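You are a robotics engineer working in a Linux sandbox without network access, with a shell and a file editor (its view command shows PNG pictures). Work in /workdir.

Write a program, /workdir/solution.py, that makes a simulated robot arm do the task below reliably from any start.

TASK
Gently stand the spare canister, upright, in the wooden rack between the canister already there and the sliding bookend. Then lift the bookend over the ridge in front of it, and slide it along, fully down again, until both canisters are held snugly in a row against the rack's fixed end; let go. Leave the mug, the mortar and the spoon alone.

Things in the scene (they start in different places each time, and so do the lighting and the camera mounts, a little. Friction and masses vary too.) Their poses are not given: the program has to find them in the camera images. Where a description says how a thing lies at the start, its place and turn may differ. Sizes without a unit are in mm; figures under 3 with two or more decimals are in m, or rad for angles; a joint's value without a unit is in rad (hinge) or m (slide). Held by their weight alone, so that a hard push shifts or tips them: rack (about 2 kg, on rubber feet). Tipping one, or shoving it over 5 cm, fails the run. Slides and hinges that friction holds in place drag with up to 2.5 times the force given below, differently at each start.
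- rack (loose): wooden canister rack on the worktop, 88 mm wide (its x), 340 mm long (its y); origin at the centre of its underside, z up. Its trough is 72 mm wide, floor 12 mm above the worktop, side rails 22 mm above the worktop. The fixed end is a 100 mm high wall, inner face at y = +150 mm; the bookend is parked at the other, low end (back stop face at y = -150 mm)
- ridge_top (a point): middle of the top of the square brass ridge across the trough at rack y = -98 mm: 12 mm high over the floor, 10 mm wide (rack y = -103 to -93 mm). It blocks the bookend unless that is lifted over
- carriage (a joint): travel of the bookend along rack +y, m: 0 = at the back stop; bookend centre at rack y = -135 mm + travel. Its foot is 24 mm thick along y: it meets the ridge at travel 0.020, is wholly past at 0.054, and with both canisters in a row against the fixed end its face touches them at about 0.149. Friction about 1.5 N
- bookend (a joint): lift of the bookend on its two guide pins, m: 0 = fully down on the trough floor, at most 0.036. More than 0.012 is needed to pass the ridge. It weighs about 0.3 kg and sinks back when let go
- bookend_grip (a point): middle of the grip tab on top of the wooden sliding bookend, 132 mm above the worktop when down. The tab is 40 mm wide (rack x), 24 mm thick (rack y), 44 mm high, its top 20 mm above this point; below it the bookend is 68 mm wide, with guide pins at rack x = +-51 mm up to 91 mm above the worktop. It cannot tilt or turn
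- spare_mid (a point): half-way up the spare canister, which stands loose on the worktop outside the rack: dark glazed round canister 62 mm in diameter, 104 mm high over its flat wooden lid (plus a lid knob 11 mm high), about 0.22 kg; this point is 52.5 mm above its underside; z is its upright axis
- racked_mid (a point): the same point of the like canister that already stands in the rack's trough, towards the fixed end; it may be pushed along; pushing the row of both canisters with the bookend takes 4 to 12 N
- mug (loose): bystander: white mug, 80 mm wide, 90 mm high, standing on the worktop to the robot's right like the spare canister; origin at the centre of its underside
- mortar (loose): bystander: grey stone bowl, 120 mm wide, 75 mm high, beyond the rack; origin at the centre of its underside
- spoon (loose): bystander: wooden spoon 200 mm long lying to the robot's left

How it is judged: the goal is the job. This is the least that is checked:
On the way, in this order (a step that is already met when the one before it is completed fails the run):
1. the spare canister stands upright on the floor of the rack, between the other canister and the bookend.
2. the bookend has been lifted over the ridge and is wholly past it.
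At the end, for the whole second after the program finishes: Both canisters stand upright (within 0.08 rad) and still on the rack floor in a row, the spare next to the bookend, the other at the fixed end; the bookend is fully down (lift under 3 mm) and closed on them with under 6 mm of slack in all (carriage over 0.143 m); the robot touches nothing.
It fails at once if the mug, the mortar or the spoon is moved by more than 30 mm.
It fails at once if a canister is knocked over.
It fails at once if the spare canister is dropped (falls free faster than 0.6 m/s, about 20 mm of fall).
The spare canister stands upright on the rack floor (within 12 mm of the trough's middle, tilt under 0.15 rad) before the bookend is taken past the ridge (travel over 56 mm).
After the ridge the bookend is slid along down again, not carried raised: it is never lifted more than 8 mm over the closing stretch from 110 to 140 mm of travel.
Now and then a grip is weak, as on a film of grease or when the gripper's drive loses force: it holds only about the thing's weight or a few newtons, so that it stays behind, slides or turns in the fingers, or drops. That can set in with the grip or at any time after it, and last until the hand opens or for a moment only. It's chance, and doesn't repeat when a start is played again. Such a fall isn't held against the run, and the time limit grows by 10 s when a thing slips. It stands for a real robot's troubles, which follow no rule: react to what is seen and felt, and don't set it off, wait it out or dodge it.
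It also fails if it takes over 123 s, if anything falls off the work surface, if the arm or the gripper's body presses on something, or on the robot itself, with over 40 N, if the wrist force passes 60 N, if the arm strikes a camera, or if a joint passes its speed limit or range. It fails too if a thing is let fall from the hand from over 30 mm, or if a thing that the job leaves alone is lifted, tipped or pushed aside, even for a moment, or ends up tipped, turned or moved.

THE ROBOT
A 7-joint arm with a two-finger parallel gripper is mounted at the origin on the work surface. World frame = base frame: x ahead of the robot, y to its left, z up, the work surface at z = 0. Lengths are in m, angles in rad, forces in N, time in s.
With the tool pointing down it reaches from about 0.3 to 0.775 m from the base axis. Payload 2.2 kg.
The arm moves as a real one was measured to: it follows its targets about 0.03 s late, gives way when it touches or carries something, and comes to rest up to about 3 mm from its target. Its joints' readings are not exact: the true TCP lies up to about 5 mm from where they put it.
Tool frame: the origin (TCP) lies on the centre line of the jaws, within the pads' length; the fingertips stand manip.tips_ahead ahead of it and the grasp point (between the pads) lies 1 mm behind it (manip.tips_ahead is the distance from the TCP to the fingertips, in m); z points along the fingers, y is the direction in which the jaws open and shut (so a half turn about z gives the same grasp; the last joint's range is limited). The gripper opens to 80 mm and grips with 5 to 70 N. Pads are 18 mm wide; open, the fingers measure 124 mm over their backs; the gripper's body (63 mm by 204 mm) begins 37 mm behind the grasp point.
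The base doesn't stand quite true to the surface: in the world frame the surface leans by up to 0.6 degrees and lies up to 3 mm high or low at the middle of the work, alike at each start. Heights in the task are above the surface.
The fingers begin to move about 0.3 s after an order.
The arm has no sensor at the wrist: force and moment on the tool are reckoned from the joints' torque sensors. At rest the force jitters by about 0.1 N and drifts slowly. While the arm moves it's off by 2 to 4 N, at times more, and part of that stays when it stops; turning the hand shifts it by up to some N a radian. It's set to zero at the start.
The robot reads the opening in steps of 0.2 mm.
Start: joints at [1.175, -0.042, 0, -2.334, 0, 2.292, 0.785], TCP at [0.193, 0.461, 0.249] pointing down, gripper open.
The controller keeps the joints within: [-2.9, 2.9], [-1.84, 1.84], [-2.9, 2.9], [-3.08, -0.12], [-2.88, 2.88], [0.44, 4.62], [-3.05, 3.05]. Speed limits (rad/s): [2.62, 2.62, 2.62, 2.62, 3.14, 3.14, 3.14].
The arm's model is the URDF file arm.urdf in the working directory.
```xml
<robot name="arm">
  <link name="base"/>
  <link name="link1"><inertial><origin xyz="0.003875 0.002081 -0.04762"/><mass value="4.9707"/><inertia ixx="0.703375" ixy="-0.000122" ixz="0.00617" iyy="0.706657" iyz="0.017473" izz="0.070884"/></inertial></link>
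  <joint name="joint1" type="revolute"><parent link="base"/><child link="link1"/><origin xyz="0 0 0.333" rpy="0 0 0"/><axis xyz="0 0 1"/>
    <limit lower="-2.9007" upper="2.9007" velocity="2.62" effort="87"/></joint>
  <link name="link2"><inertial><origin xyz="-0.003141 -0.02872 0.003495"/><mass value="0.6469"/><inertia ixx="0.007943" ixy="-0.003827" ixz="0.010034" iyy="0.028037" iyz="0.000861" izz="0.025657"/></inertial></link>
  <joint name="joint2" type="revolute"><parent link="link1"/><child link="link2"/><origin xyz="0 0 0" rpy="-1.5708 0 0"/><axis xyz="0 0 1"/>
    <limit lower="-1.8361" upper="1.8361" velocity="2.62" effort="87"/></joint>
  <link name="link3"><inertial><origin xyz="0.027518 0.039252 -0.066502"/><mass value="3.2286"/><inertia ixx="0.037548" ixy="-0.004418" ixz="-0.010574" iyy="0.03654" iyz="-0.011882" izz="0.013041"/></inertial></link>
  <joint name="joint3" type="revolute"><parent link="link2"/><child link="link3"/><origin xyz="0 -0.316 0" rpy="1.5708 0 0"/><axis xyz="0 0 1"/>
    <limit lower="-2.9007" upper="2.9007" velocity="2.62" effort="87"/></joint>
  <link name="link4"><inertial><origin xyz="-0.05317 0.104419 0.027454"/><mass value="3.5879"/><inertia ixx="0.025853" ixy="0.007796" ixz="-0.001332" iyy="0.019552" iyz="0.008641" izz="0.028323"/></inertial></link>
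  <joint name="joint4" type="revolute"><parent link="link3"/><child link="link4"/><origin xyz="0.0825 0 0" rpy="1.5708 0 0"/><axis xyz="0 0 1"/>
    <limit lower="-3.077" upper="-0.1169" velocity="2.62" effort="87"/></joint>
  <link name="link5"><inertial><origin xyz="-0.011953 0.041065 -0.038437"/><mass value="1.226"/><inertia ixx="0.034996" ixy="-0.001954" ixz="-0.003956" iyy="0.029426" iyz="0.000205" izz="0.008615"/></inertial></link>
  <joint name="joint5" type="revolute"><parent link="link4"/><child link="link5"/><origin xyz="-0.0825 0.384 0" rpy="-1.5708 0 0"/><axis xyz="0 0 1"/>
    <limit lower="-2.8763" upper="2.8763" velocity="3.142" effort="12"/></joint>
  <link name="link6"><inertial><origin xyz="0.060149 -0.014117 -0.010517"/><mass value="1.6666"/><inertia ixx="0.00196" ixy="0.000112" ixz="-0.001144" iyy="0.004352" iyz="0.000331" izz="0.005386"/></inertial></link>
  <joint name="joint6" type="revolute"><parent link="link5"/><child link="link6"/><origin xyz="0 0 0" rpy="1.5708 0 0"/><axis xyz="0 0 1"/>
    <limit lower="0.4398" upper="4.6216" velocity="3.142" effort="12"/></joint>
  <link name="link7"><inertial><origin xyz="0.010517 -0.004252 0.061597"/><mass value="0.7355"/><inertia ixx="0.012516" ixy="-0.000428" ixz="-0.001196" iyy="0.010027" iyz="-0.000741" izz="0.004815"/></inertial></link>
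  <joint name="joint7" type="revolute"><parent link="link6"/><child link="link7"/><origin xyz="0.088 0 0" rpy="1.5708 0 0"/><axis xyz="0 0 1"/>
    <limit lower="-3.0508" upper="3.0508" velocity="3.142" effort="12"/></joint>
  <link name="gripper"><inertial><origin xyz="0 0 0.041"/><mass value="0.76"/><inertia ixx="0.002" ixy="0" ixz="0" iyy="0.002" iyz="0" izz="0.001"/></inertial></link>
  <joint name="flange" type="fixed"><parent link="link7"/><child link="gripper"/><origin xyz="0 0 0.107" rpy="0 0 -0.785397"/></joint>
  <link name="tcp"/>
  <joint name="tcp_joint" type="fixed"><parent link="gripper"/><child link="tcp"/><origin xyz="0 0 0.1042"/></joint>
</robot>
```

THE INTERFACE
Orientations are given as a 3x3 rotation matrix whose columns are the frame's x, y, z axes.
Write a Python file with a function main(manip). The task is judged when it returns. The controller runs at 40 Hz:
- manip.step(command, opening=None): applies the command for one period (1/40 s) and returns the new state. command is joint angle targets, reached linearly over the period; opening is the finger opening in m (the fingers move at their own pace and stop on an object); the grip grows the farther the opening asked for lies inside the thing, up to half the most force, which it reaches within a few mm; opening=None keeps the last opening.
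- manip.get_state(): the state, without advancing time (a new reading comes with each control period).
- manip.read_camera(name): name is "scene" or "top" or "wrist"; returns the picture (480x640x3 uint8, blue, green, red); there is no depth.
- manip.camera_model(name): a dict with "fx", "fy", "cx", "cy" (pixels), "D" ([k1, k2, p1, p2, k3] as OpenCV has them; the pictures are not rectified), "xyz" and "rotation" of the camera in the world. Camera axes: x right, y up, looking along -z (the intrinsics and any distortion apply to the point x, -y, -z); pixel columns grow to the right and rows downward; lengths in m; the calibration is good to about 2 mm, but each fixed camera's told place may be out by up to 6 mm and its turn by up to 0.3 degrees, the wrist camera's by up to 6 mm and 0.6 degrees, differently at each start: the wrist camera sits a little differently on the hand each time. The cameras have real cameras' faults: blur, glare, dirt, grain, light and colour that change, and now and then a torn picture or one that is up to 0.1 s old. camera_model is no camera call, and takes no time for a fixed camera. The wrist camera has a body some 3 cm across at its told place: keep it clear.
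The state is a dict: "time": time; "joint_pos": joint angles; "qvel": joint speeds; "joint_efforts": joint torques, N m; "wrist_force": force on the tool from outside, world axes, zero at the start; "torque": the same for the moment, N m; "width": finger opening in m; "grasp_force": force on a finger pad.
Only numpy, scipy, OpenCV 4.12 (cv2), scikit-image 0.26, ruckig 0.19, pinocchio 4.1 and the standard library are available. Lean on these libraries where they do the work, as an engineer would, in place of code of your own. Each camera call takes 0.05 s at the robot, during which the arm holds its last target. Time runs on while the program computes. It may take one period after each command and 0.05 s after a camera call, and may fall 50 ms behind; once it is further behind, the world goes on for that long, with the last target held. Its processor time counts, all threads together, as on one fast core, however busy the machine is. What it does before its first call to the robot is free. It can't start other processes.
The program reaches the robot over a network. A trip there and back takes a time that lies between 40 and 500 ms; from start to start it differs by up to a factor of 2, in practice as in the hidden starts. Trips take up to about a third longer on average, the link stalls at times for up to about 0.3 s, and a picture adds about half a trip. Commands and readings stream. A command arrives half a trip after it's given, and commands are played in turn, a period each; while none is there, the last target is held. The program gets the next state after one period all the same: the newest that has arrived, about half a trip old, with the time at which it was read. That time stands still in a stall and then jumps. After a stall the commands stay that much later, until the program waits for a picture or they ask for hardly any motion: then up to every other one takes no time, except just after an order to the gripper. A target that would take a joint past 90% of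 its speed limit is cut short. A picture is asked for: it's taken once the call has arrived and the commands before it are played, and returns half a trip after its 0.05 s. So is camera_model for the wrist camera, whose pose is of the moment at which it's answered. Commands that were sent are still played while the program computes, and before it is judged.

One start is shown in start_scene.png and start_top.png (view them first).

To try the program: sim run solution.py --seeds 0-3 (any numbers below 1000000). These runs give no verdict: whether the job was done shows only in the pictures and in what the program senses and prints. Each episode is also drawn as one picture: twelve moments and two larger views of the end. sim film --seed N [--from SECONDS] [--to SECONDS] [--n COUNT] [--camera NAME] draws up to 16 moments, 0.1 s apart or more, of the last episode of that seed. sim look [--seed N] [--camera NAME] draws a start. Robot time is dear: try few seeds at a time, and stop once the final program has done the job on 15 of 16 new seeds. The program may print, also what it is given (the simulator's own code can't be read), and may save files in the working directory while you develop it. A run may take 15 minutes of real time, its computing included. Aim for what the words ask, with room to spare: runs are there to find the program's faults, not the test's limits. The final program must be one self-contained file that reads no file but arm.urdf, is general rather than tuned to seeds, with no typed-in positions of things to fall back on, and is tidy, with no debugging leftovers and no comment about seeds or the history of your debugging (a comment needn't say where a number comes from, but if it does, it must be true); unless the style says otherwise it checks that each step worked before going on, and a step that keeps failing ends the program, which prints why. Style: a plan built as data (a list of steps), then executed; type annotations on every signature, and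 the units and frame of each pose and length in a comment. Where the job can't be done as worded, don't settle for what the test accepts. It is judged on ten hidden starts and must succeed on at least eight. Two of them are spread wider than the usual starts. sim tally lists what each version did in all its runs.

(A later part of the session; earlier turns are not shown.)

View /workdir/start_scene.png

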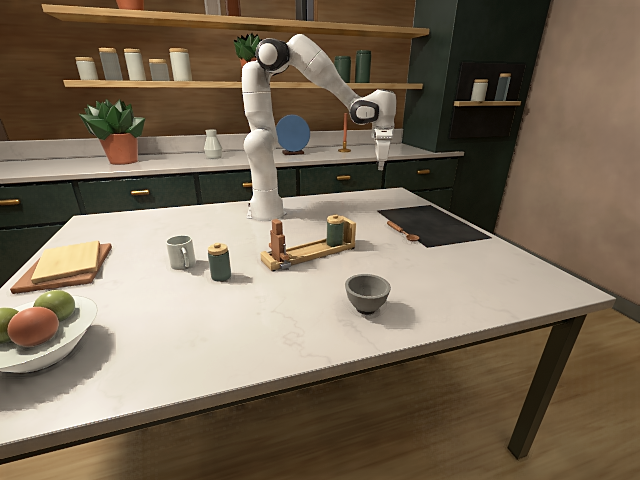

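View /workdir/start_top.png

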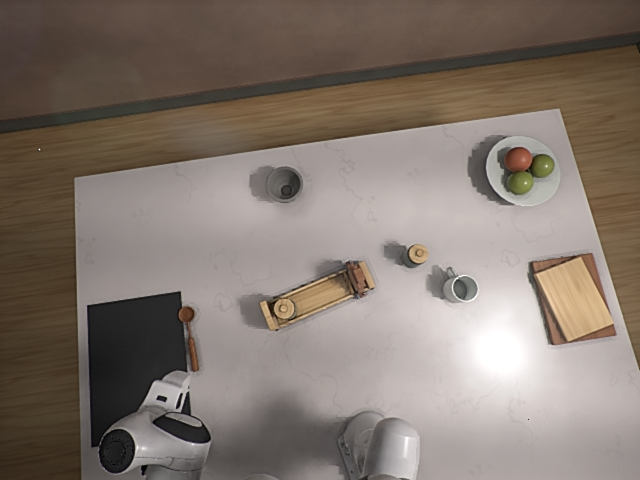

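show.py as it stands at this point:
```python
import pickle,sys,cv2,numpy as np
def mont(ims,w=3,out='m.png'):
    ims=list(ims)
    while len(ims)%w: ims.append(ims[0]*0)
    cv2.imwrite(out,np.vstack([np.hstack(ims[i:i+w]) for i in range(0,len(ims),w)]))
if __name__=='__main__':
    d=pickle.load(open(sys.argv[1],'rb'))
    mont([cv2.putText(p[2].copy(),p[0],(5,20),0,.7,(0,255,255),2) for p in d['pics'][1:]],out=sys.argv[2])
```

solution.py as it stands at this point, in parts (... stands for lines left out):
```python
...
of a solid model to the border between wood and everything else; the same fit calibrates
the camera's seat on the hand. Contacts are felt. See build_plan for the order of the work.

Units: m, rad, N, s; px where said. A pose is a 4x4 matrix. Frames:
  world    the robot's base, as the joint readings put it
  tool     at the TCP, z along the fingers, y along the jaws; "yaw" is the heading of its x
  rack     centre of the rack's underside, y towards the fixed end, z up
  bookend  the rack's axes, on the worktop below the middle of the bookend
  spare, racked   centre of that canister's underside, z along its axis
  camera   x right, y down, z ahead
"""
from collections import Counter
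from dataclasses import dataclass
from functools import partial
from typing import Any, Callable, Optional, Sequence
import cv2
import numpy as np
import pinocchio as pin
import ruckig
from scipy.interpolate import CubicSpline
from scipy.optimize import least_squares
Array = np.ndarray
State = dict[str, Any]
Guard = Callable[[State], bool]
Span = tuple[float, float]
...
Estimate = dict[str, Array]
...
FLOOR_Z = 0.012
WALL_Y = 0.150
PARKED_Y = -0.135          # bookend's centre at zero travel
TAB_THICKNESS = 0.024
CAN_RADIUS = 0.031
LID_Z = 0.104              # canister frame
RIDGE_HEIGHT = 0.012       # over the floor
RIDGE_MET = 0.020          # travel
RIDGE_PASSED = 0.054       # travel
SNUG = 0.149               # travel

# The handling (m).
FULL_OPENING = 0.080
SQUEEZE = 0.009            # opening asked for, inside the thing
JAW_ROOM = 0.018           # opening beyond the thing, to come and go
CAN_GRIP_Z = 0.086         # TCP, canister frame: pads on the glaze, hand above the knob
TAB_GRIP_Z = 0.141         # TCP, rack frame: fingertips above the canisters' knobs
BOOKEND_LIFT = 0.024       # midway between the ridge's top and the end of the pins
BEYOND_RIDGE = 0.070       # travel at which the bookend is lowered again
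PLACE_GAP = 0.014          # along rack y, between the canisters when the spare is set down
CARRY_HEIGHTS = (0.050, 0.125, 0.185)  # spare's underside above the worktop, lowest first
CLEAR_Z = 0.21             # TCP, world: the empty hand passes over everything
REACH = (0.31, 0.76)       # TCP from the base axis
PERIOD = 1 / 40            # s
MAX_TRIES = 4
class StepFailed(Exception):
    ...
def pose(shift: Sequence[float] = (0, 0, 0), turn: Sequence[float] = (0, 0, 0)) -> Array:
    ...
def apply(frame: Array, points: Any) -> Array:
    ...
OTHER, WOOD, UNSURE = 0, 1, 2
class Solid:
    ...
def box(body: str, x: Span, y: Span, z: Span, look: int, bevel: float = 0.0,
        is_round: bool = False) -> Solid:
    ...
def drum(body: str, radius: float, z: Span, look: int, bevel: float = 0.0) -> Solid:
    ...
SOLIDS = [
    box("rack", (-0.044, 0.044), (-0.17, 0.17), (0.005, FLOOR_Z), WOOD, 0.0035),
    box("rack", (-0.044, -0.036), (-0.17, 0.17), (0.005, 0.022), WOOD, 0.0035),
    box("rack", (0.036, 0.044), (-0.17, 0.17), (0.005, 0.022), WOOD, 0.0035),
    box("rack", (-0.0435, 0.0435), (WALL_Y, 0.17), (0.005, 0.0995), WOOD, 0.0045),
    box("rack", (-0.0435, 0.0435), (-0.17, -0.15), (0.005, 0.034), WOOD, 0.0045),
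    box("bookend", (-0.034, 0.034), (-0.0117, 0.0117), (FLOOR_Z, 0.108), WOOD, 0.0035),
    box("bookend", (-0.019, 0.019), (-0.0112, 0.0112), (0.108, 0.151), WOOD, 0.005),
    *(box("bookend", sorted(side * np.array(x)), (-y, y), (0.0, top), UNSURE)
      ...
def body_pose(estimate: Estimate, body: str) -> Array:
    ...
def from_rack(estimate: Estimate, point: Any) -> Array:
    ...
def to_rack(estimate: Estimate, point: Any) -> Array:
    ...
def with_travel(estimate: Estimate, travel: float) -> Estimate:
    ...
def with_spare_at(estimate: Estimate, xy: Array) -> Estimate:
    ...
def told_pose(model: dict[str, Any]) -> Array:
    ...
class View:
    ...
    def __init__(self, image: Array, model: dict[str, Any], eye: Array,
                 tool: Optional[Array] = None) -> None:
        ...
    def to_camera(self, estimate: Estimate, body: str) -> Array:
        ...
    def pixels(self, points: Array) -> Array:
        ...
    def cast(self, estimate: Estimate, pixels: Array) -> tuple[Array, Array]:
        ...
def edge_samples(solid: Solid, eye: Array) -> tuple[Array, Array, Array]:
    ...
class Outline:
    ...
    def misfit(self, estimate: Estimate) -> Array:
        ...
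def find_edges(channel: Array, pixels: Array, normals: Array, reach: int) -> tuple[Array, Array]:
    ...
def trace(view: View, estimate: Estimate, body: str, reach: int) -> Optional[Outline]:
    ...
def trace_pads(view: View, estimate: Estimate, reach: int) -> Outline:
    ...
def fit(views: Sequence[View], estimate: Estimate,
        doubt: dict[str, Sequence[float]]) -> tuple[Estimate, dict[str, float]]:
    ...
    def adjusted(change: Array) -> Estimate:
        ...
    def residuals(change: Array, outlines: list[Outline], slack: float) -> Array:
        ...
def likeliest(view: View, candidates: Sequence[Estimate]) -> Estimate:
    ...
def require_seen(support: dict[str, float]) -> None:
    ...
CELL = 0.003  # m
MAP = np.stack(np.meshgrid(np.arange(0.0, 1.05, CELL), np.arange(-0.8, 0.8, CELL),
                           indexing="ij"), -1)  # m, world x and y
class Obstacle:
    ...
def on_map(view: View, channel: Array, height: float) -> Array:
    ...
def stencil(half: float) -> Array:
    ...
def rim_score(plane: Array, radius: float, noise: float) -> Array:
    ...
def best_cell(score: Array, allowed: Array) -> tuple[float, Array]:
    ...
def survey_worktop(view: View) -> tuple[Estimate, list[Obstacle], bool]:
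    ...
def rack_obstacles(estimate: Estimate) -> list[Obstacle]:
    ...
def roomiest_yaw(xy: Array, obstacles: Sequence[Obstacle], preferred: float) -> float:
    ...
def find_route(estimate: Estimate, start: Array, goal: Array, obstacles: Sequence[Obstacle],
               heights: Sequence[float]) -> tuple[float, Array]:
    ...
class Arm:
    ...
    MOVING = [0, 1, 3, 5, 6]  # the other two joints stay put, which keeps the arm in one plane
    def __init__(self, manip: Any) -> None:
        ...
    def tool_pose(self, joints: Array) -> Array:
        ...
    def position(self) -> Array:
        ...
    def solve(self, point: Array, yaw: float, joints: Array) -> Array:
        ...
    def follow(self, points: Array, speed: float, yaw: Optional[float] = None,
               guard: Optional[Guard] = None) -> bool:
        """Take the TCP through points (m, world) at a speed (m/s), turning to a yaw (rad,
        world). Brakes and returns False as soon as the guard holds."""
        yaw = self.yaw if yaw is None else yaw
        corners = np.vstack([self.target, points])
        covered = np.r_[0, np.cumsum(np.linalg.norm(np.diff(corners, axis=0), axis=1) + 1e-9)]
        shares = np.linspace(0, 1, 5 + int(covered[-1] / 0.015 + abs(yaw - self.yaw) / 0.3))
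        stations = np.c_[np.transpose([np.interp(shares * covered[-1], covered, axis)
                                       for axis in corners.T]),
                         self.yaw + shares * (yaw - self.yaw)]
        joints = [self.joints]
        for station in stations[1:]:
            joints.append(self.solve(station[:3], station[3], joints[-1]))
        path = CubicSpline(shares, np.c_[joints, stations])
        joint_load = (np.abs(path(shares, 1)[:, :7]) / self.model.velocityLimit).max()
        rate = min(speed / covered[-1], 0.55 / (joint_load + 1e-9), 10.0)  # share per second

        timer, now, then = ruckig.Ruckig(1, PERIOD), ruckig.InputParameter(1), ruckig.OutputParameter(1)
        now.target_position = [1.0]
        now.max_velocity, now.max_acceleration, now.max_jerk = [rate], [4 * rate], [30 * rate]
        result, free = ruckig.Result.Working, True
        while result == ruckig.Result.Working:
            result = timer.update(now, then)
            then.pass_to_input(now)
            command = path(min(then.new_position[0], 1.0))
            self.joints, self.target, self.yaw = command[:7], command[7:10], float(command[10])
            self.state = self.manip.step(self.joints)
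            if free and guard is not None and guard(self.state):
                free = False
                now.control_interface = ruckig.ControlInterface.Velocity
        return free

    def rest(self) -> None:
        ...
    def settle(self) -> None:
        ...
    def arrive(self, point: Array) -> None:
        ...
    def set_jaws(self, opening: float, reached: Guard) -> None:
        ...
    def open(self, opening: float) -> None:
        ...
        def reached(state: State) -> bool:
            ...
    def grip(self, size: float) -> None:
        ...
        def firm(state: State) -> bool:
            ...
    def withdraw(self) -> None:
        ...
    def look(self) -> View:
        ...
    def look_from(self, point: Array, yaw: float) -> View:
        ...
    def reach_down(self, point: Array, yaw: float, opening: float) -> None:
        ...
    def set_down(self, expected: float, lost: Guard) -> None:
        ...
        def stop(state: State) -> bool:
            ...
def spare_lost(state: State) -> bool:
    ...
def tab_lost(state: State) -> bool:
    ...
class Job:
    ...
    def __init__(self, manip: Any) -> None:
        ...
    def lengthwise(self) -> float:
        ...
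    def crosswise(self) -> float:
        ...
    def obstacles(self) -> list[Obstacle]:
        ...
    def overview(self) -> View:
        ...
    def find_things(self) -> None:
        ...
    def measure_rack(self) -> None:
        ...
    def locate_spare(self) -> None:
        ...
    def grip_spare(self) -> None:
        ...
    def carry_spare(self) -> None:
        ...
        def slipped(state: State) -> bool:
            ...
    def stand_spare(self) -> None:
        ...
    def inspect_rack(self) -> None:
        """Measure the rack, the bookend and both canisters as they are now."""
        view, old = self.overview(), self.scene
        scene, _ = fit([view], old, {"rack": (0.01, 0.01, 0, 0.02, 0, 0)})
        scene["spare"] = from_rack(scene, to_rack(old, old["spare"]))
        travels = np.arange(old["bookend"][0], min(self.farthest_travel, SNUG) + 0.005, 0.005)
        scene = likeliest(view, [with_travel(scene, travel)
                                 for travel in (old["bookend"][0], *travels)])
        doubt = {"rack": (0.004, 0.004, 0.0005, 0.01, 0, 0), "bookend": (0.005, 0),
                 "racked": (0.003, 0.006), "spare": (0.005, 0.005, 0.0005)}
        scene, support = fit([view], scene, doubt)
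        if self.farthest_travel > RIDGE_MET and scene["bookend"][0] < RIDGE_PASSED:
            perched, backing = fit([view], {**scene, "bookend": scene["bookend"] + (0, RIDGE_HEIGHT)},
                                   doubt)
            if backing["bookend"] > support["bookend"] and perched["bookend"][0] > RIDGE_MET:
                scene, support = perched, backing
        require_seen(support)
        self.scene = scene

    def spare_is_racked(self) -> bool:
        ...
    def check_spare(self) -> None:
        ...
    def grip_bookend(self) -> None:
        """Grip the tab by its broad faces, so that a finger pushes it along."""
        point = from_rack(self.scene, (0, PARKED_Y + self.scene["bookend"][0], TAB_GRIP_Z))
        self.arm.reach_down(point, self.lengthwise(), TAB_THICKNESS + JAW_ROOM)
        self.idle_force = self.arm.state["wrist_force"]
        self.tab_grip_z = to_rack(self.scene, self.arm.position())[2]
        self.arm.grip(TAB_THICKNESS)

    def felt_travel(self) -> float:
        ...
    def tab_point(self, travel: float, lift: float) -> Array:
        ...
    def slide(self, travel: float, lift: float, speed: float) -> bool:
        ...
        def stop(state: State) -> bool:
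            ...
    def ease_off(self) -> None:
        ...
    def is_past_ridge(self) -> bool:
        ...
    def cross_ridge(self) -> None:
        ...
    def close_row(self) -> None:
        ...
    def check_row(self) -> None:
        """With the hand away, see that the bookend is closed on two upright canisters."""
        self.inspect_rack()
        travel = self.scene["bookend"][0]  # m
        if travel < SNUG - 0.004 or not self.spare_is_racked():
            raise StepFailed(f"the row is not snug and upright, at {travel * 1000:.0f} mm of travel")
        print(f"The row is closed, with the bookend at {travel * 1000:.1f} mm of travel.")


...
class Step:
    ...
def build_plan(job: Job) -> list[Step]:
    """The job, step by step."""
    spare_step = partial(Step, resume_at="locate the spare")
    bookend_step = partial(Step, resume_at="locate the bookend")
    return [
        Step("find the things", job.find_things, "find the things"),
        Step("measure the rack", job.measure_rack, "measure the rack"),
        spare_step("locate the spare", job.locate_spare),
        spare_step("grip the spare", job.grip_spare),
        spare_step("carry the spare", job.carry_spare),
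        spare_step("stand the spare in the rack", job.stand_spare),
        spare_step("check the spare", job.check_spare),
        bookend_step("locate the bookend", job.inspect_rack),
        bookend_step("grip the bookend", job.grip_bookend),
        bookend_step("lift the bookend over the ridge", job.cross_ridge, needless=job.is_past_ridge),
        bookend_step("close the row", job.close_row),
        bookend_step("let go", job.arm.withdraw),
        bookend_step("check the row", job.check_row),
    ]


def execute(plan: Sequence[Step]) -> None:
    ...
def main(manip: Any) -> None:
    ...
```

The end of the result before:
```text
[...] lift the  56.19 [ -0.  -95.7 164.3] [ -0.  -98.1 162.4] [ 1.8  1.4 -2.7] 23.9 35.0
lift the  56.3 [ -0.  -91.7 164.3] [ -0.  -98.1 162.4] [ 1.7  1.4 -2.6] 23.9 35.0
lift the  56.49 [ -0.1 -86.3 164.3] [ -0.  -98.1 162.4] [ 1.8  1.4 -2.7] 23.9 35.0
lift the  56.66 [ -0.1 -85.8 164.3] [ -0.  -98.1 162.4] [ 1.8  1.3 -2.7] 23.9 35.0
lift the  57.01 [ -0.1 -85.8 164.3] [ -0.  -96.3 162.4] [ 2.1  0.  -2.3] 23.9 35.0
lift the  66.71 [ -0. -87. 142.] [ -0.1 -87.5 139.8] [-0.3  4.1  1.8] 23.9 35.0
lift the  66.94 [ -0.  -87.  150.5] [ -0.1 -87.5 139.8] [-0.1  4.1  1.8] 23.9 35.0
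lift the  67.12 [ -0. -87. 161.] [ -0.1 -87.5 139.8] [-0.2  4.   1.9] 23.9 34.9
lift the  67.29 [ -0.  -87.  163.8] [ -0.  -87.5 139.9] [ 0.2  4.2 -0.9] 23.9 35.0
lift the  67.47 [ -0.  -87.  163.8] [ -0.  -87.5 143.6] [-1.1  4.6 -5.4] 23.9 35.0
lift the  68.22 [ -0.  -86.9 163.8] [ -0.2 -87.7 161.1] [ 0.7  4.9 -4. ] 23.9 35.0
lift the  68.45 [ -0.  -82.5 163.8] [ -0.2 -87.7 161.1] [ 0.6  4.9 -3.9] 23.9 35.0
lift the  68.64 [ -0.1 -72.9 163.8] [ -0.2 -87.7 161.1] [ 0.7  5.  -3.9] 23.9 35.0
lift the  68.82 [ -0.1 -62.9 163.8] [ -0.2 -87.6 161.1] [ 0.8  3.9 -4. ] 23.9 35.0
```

```bash
cd /workdir; python3 - <<'E'
import pickle,cv2,numpy as np,solution as S
from show import mont
ims=[]
for f in('618_86','595_53','497_-32','609_102'):
    tag,A,e,doubt,r,sup=pickle.load(open(f'd/run_{f}.pk','rb'))['fits'][-1]; r['bookend']=np.r_[r['bookend'],0][:2]
    v=S.View(*A[0]); z=4; im=cv2.resize((255*(A[0][0]/255)**.7).astype(np.uint8),None,fx=z,fy=z,interpolation=cv2.INTER_CUBIC)
    e=dict(r,bookend=np.array([.149,0])); F=v.to_camera(e,'bookend')
    for P in([[-.02,-.012,.152],[.02,-.012,.152],[.02,.012,.152],[-.02,.012,.152]],[[.051,-.002,.091],[.051,.002,.091]],[[-.051,-.002,.091],[-.051,.002,.091]]):
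        cv2.polylines(im,[((v.pixels(S.apply(F,np.array(P)))+.5)*z).astype(np.int32)],1,(255,255,0),1)
    o=S.trace(v,r,'bookend',4)
    for p in o.seen: cv2.circle(im,tuple(((p+.5)*z).astype(int)),2,(0,255,0),-1)
    ims.append(im[130*z:330*z,210*z:330*z]); print(r['bookend'])
mont(ims,4)
E
```

View /workdir/m.png

```text
[0.14640229 0.        ]
[0.14967181 0.        ]
[0.14961618 0.        ]
[0.14851847 0.        ]
```

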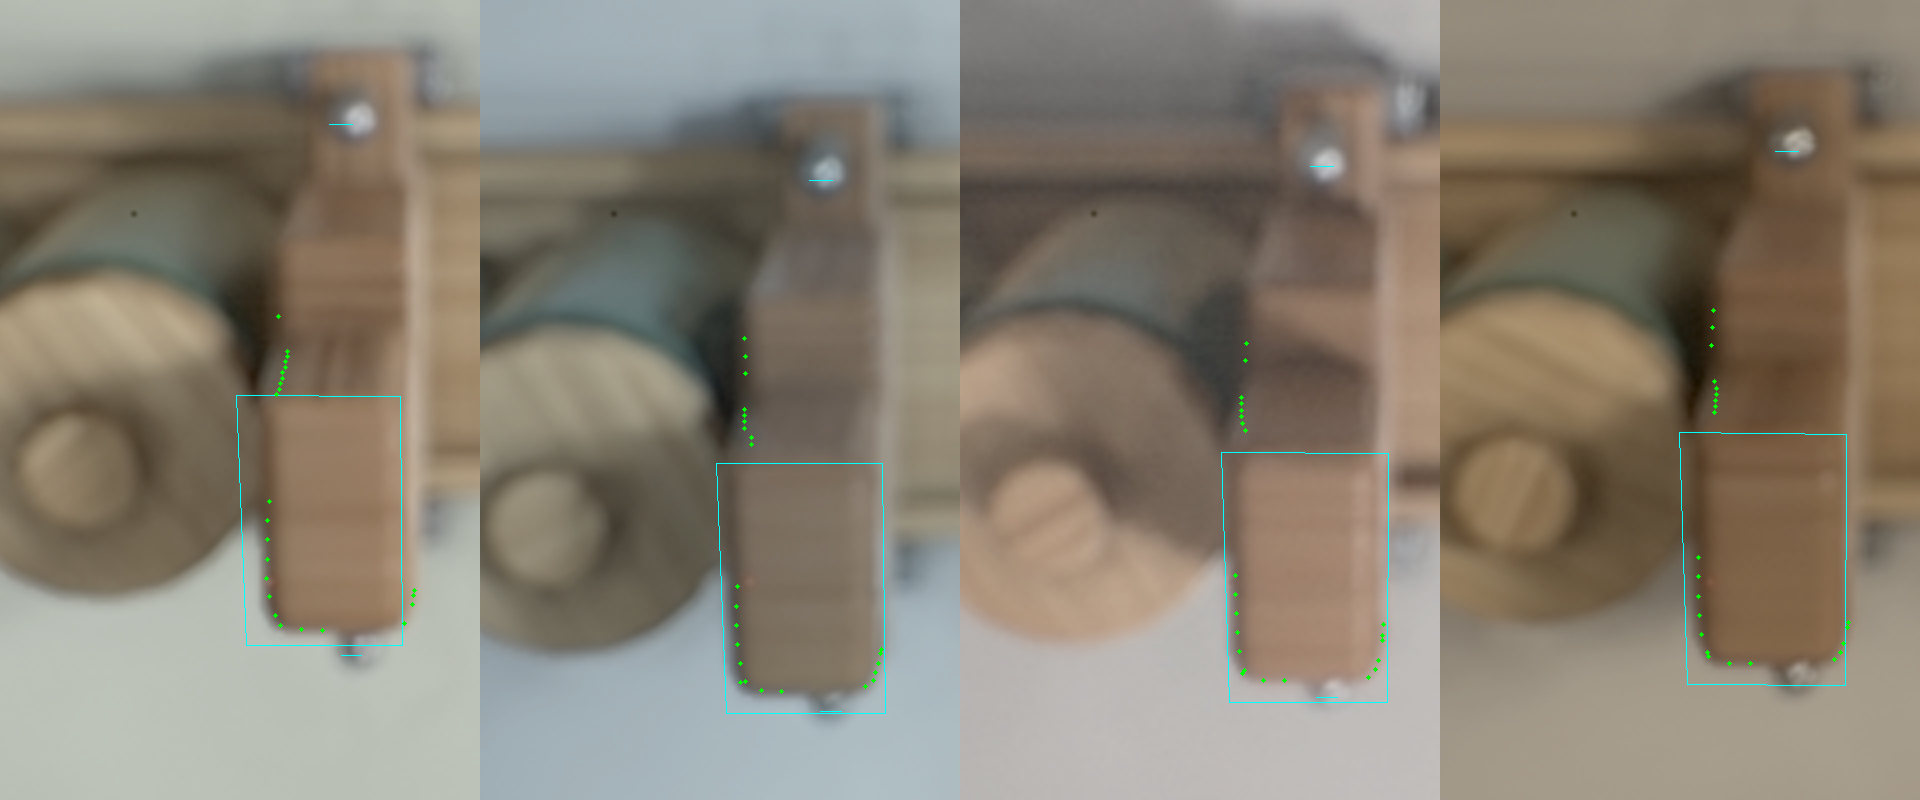

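```bash
cd /workdir; python3 - <<'E'
s=open('solution.py').read()
def rep(a,b):
    global s
    assert s.count(a)==1,(s.count(a),a); s=s.replace(a,b)
rep('''        point = from_rack(self.scene, (0, PARKED_Y + self.scene["bookend"][0], TAB_GRIP_Z))
''','''        point = apply(body_pose(self.scene, "bookend"), (0, 0, TAB_GRIP_Z))  # m, world
''')
rep("# TCP, rack frame: fingertips","# TCP, bookend frame: fingertips")
rep('''            perched, backing = fit([view], {**scene, "bookend": scene["bookend"] + (0, RIDGE_HEIGHT)},
                                   doubt)''','''            on_ridge = {**scene, "bookend": scene["bookend"] + (0, RIDGE_HEIGHT)}
            perched, backing = fit([view], on_ridge, doubt)''')
rep('''        travels = np.arange(old["bookend"][0], min(self.farthest_travel, SNUG) + 0.005, 0.005)
        scene = likeliest(view, [with_travel(scene, travel)
                                 for travel in (old["bookend"][0], *travels)])''','''        least = old["bookend"][0]  # m of travel
        most = max(least, min(self.farthest_travel, SNUG))
        scene = likeliest(view, [with_travel(scene, travel) for travel in
                                 np.linspace(least, most, 2 + int((most - least) / 0.005))])''')
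rep('''        timer, now, then = ruckig.Ruckig(1, PERIOD), ruckig.InputParameter(1), ruckig.OutputParameter(1)
''','''        timer = ruckig.Ruckig(1, PERIOD)
        now, then = ruckig.InputParameter(1), ruckig.OutputParameter(1)
''')
rep('''        bookend_step("lift the bookend over the ridge", job.cross_ridge, needless=job.is_past_ridge),''','''        bookend_step("lift the bookend over the ridge", job.cross_ridge,
                     needless=job.is_past_ridge),''')
rep('''f"the row is not snug and upright, at {travel * 1000:.0f} mm of travel"''','''f"the row is not snug and upright (travel {travel * 1000:.0f} mm)"''')
rep("  bookend  the rack's axes, on the worktop below the middle of the bookend","  bookend  the rack frame, moved along to the bookend's middle and up by its lift")
open('solution.py','w').write(s)
E
awk 'length>100{print FILENAME": "FNR}' solution.py; sed -n '/^class Job/,$p' solution.py; sim run solution.py --seeds 100-103
```

```text
class Job:
    """What is known of the scene, and the steps that act on it."""

    def __init__(self, manip: Any) -> None:
        self.manip = manip
        self.arm = Arm(manip)
        self.scene: Estimate = {}
        self.bystanders: list[Obstacle] = []
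        self.carry_heights: Sequence[float] = CARRY_HEIGHTS  # m above the worktop
        self.spare_grip_z = 0.0       # m, TCP in the spare's frame
        self.tab_grip_z = 0.0         # m, TCP in the rack's frame with the bookend at rest
        self.farthest_travel = 0.0    # m, the most the bookend has been led towards
        self.idle_force = np.zeros(3)  # N, world: the reading with the tab gripped and at rest

    def lengthwise(self) -> float:
        """Yaw (rad, world) that puts the jaws along the rack."""
        return (self.scene["rack"][3] + np.pi / 2) % np.pi - np.pi / 2

    def crosswise(self) -> float:
        """Yaw (rad, world) that puts the jaws across the rack."""
        return self.lengthwise() + np.pi / 2

    def obstacles(self) -> list[Obstacle]:
        """All that the hand and the spare must keep clear of."""
        return self.bystanders + rack_obstacles(self.scene)

    def overview(self) -> View:
        """Wrist picture of the whole rack."""
        offset = apply(pose(turn=(0, 0, self.lengthwise())), (0.028, 0.018, 0.30))  # m, world
        return self.arm.look_from(self.scene["rack"][:3] + offset, self.lengthwise())

    def find_things(self) -> None:
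        """Place everything roughly, from the top camera."""
        image = np.median([self.manip.read_camera("top") for _ in range(3)], 0).astype(np.uint8)
        model = self.manip.camera_model("top")
        self.scene, self.bystanders, sure = survey_worktop(View(image, model, told_pose(model)))
        self.carry_heights = CARRY_HEIGHTS if sure else CARRY_HEIGHTS[1:]

    def measure_rack(self) -> None:
        """Measure the rack and the wrist camera's seat, from views a quarter turn apart."""
        views, scene = [self.overview()], self.scene
        scene = likeliest(views[0], [
            {**scene, "rack": np.r_[from_rack(scene, (0, y, 0)), scene["rack"][3] + turn, 0, 0]}
            for y in np.arange(-0.03, 0.031, 0.01) for turn in (0, np.pi)])
        scene, _ = fit(views, scene, {"rack": (0.01, 0.01, 0.004, 0.05, 0, 0)})
        scene = likeliest(views[0], [{**scene, "racked": np.array([0, y])}
                                     for y in np.arange(WALL_Y - CAN_RADIUS, 0.02, -0.007)])
        scene = likeliest(views[0], [{**scene, "bookend": np.array([travel, 0])}
                                     for travel in np.linspace(0, RIDGE_MET, 6)])
        for ahead in (-0.07, 0.08):  # m along tool x
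            offset = apply(pose(turn=(0, 0, self.crosswise())), (ahead, 0, 0.26))  # m, world
            views.append(self.arm.look_from(scene["rack"][:3] + offset, self.crosswise()))
        scene, support = fit(views, scene, {
            "rack": (0.01, 0.01, 0.005, 0.05, 0.007, 0.007), "bookend": (0.005, 0),
            "racked": (0.003, 0.01), "mount": (0.004, 0.004, 0.004, 0.007, 0.007, 0.007)})
        require_seen(support)
        self.scene = scene

    def locate_spare(self) -> None:
        """Measure the spare from above, searching around where it was last known to be."""
        xy = self.scene["spare"][:2]  # m, world
        yaw = roomiest_yaw(xy, self.obstacles(), self.crosswise())
        view = self.arm.look_from(np.r_[xy, 0.24], yaw)
        racked = body_pose(self.scene, "racked")[:2, 3]  # m, world
        for radius in (0.013, 0.085):  # m
            places = xy + np.mgrid[-7:8, -7:8].reshape(2, -1).T * 0.012
            self.scene, support = fit([view], likeliest(view, [
                with_spare_at(self.scene, place) for place in places
                if np.linalg.norm(place - xy) < radius]),
                {"spare": (0.01, 0.01, 0.005)})
            if support["spare"] > 0.7:
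                break
        if np.linalg.norm(self.scene["spare"][:2] - racked) < 1.5 * CAN_RADIUS:
            raise StepFailed("the only canister in sight is the racked one")
        require_seen(support)

    def grip_spare(self) -> None:
        """Grip the spare from above, just under its lid."""
        point = self.scene["spare"] + (0, 0, CAN_GRIP_Z)  # m, world
        yaw = roomiest_yaw(point[:2], self.obstacles(), self.crosswise())
        self.arm.reach_down(point, yaw, FULL_OPENING)
        self.spare_grip_z = self.arm.position()[2] - self.scene["spare"][2]
        self.arm.grip(2 * CAN_RADIUS)

    def carry_spare(self) -> None:
        """Carry the spare to above its place: low, so that it lands standing if it slips."""
        arm, scene = self.arm, self.scene
        y = scene["racked"][1] - 2 * CAN_RADIUS - PLACE_GAP  # m, rack
        goal = from_rack(scene, (0, y, CARRY_HEIGHTS[0] + self.spare_grip_z))  # m, world
        height, route = find_route(scene, arm.target[:2], goal[:2], self.obstacles(),
                                   self.carry_heights)
        z = goal[2] + height - CARRY_HEIGHTS[0]  # m, world

        def slipped(state: State) -> bool:
            if not spare_lost(state):
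                self.scene["spare"] = np.r_[arm.position()[:2], scene["spare"][2]]
            return spare_lost(state)

        arm.follow(np.r_[arm.target[:2], z], 0.12)
        arm.settle()
        if not slipped(arm.state) and arm.follow(
                np.c_[route, np.full(len(route), z)], 0.2, self.crosswise(), slipped):
            arm.follow(goal, 0.1, guard=slipped)
            arm.arrive(goal)
        if slipped(arm.state):
            raise StepFailed("it slipped out of the fingers")

    def stand_spare(self) -> None:
        """Lower the spare until it is felt to stand on the rack's floor, and let go."""
        self.scene = with_spare_at(self.scene, self.arm.position()[:2])
        self.arm.set_down(self.scene["spare"][2] + self.spare_grip_z, spare_lost)
        self.arm.withdraw()

    def inspect_rack(self) -> None:
        """Measure the rack, the bookend and both canisters as they are now."""
        view, old = self.overview(), self.scene
        scene, _ = fit([view], old, {"rack": (0.01, 0.01, 0, 0.02, 0, 0)})
        scene["spare"] = from_rack(scene, to_rack(old, old["spare"]))
        least = old["bookend"][0]  # m of travel
        most = max(least, min(self.farthest_travel, SNUG))
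        scene = likeliest(view, [with_travel(scene, travel) for travel in
                                 np.linspace(least, most, 2 + int((most - least) / 0.005))])
        doubt = {"rack": (0.004, 0.004, 0.0005, 0.01, 0, 0), "bookend": (0.005, 0),
                 "racked": (0.003, 0.006), "spare": (0.005, 0.005, 0.0005)}
        scene, support = fit([view], scene, doubt)
        if self.farthest_travel > RIDGE_MET and scene["bookend"][0] < RIDGE_PASSED:
            on_ridge = {**scene, "bookend": scene["bookend"] + (0, RIDGE_HEIGHT)}
            perched, backing = fit([view], on_ridge, doubt)
            if backing["bookend"] > support["bookend"] and perched["bookend"][0] > RIDGE_MET:
                scene, support = perched, backing
        require_seen(support)
        self.scene = scene

    def spare_is_racked(self) -> bool:
        """Whether the spare's lid was last seen where it is when that stands in its place."""
        x, y, _ = to_rack(self.scene, self.scene["spare"])  # m, rack
        return bool(abs(x) < 0.008 and -0.055 < y < self.scene["racked"][1])

    def check_spare(self) -> None:
        """See that the spare stands in the rack."""
        self.inspect_rack()
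        if not self.spare_is_racked():
            raise StepFailed("the spare does not stand upright on the rack's floor")

    def grip_bookend(self) -> None:
        """Grip the tab by its broad faces, so that a finger pushes it along."""
        point = apply(body_pose(self.scene, "bookend"), (0, 0, TAB_GRIP_Z))  # m, world
        self.arm.reach_down(point, self.lengthwise(), TAB_THICKNESS + JAW_ROOM)
        self.idle_force = self.arm.state["wrist_force"]
        self.tab_grip_z = to_rack(self.scene, self.arm.position())[2]
        self.arm.grip(TAB_THICKNESS)

    def felt_travel(self) -> float:
        """The gripped bookend's travel (m) by the joint readings."""
        return to_rack(self.scene, self.arm.position())[1] - PARKED_Y

    def tab_point(self, travel: float, lift: float) -> Array:
        """The TCP (m, world) that holds the bookend at a travel and a lift (m, rack)."""
        return from_rack(self.scene, (0, PARKED_Y + travel, self.tab_grip_z + lift))

    def slide(self, travel: float, lift: float, speed: float) -> bool:
        """Lead the bookend towards a travel and a lift (m, rack) at a speed (m/s), and settle.
        False if it resists with more than the row and the slide together can."""
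        along = body_pose(self.scene, "rack")[:3, 1]  # world

        def stop(state: State) -> bool:
            return tab_lost(state) or (self.idle_force - state["wrist_force"]) @ along > 22

        self.farthest_travel = max(self.farthest_travel, travel)
        self.arm.follow(self.tab_point(travel, lift), speed, guard=stop)
        self.arm.settle()
        if tab_lost(self.arm.state):
            raise StepFailed("it slipped out of the fingers")
        return not stop(self.arm.state)

    def ease_off(self) -> None:
        """Take the push off the bookend without drawing it back."""
        aim = to_rack(self.scene, self.arm.target)  # m, rack
        aim[1] = min(aim[1], PARKED_Y + self.felt_travel() + 0.0015)
        self.arm.follow(from_rack(self.scene, aim), 0.03)

    def is_past_ridge(self) -> bool:
        """Whether the bookend, as last measured, is wholly past the ridge."""
        return bool(self.scene["bookend"][0] > RIDGE_PASSED + 0.002)

    def cross_ridge(self) -> None:
        """Lift the bookend, try a short way whether it clears the ridge, take it across and
        lower it. Caught, it would drag the rack along, so the try is judged by camera."""
        start, rest_lift = self.scene["bookend"]  # m; it may have been left on the ridge
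        trial = RIDGE_MET + 0.010  # m of travel
        self.slide(start, BOOKEND_LIFT, 0.06)
        if start < trial:
            self.slide(trial, BOOKEND_LIFT, 0.04)
            raised = {**self.scene, "bookend": np.array([trial, BOOKEND_LIFT])}
            seen, _ = fit([self.arm.look()], raised, {"rack": (0.005, 0.005, 0, 0.005, 0, 0)})
            travel = to_rack(seen, self.arm.position())[1] - PARKED_Y  # m
            if min(travel, self.felt_travel()) < RIDGE_MET + 0.0035:
                self.ease_off()
                raise StepFailed("the bookend caught on the ridge")
        self.slide(BEYOND_RIDGE, BOOKEND_LIFT, 0.05)
        if self.felt_travel() < RIDGE_PASSED + 0.005:
            self.ease_off()
            raise StepFailed("the bookend did not get past the ridge")
        self.arm.set_down(self.tab_point(BEYOND_RIDGE, -rest_lift)[2], tab_lost)
        self.tab_grip_z = to_rack(self.scene, self.arm.target)[2]

    def close_row(self) -> None:
        """Slide the bookend along the floor, then press on in small steps until it stops."""
        goal = SNUG  # m of travel asked for; the arm gives way by some mm
        free = self.slide(goal, 0, 0.035)
        while free and goal < SNUG + 0.025:
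            before = self.felt_travel()
            advance = max(SNUG - before, 0) + 0.0025
            goal += advance
            free = self.slide(goal, 0, 0.015)
            travel = self.felt_travel()
            stopped = travel - before < advance - 0.0017
            if travel > SNUG + 0.004 or (stopped and travel > SNUG - 0.003):
                break
        self.ease_off()
        if self.felt_travel() < SNUG - 0.005:
            raise StepFailed(f"the bookend jams at {self.felt_travel() * 1000:.0f} mm of travel")

    def check_row(self) -> None:
        """With the hand away, see that the bookend is closed on two upright canisters."""
        self.inspect_rack()
        travel = self.scene["bookend"][0]  # m
        if travel < SNUG - 0.004 or not self.spare_is_racked():
            raise StepFailed(f"the row is not snug and upright (travel {travel * 1000:.0f} mm)")
        print(f"The row is closed, with the bookend at {travel * 1000:.1f} mm of travel.")


@dataclass(frozen=True)
class Step:
    """An action that raises StepFailed unless it worked, and how to go on if it did not."""
    name: str
    action: Callable[[], None]
    resume_at: str
    needless: Optional[Callable[[], bool]] = None


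def build_plan(job: Job) -> list[Step]:
    """The job, step by step."""
    spare_step = partial(Step, resume_at="locate the spare")
    bookend_step = partial(Step, resume_at="locate the bookend")
    return [
        Step("find the things", job.find_things, "find the things"),
        Step("measure the rack", job.measure_rack, "measure the rack"),
        spare_step("locate the spare", job.locate_spare),
        spare_step("grip the spare", job.grip_spare),
        spare_step("carry the spare", job.carry_spare),
        spare_step("stand the spare in the rack", job.stand_spare),
        spare_step("check the spare", job.check_spare),
        bookend_step("locate the bookend", job.inspect_rack),
        bookend_step("grip the bookend", job.grip_bookend),
        bookend_step("lift the bookend over the ridge", job.cross_ridge,
                     needless=job.is_past_ridge),
        bookend_step("close the row", job.close_row),
        bookend_step("let go", job.arm.withdraw),
        bookend_step("check the row", job.check_row),
    ]


def execute(plan: Sequence[Step]) -> None:
    """Work through a plan, going back after a failed step; give up on one that keeps failing."""
    names = [step.name for step in plan]
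    failures: Counter[str] = Counter()
    index = 0
    while index < len(plan):
        step = plan[index]
        try:
            if step.needless is None or not step.needless():
                step.action()
            index += 1
        except StepFailed as reason:
            failures[step.name] += 1
            print(f"Could not {step.name}: {reason}.")
            if failures[step.name] >= MAX_TRIES:
                print(f"Giving up after {MAX_TRIES} tries at this step.")
                return
            index = names.index(step.resume_at)


def main(manip: Any) -> None:
    """Do the job on the robot."""
    execute(build_plan(Job(manip)))
seed 100: ran (55.39 s, 1.5 s of it while the program computed)
  peaks (forces smoothed over 0.04 s; joint_speed as a share of its limit): {'wrist_N': 5.71, 'joint_speed': 0.56}
  printed:
    The row is closed, with the bookend at 148.8 mm of travel.
seed 101: ran (59.26 s, 1.52 s of it while the program computed)
  peaks (forces smoothed over 0.04 s; joint_speed as a share of its limit): {'wrist_N': 9.66, 'joint_speed': 0.64}
  printed:
    The row is closed, with the bookend at 147.8 mm of travel.
seed 102: ran (58.48 s, 1.55 s of it while the program computed)
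  peaks (forces smoothed over 0.04 s; joint_speed as a share of its limit): {'wrist_N': 5.72, 'joint_speed': 0.6}
  printed:
    The row is closed, with the bookend at 149.0 mm of travel.
seed 103: ran (56.5 s, 1.52 s of it while the program computed)
  peaks (forces smoothed over 0.04 s; joint_speed as a share of its limit): {'wrist_N': 7.66, 'joint_speed': 0.59}
  printed:
    The row is closed, with the bookend at 150.1 mm of travel.
seed 100 drawn, picture: /workdir/pics/film_20_100.png
seed 101 drawn, picture: /workdir/pics/film_20_101.png
seed 102 drawn, picture: /workdir/pics/film_20_102.png
seed 103 drawn, picture: /workdir/pics/film_20_103.png
4 run
```

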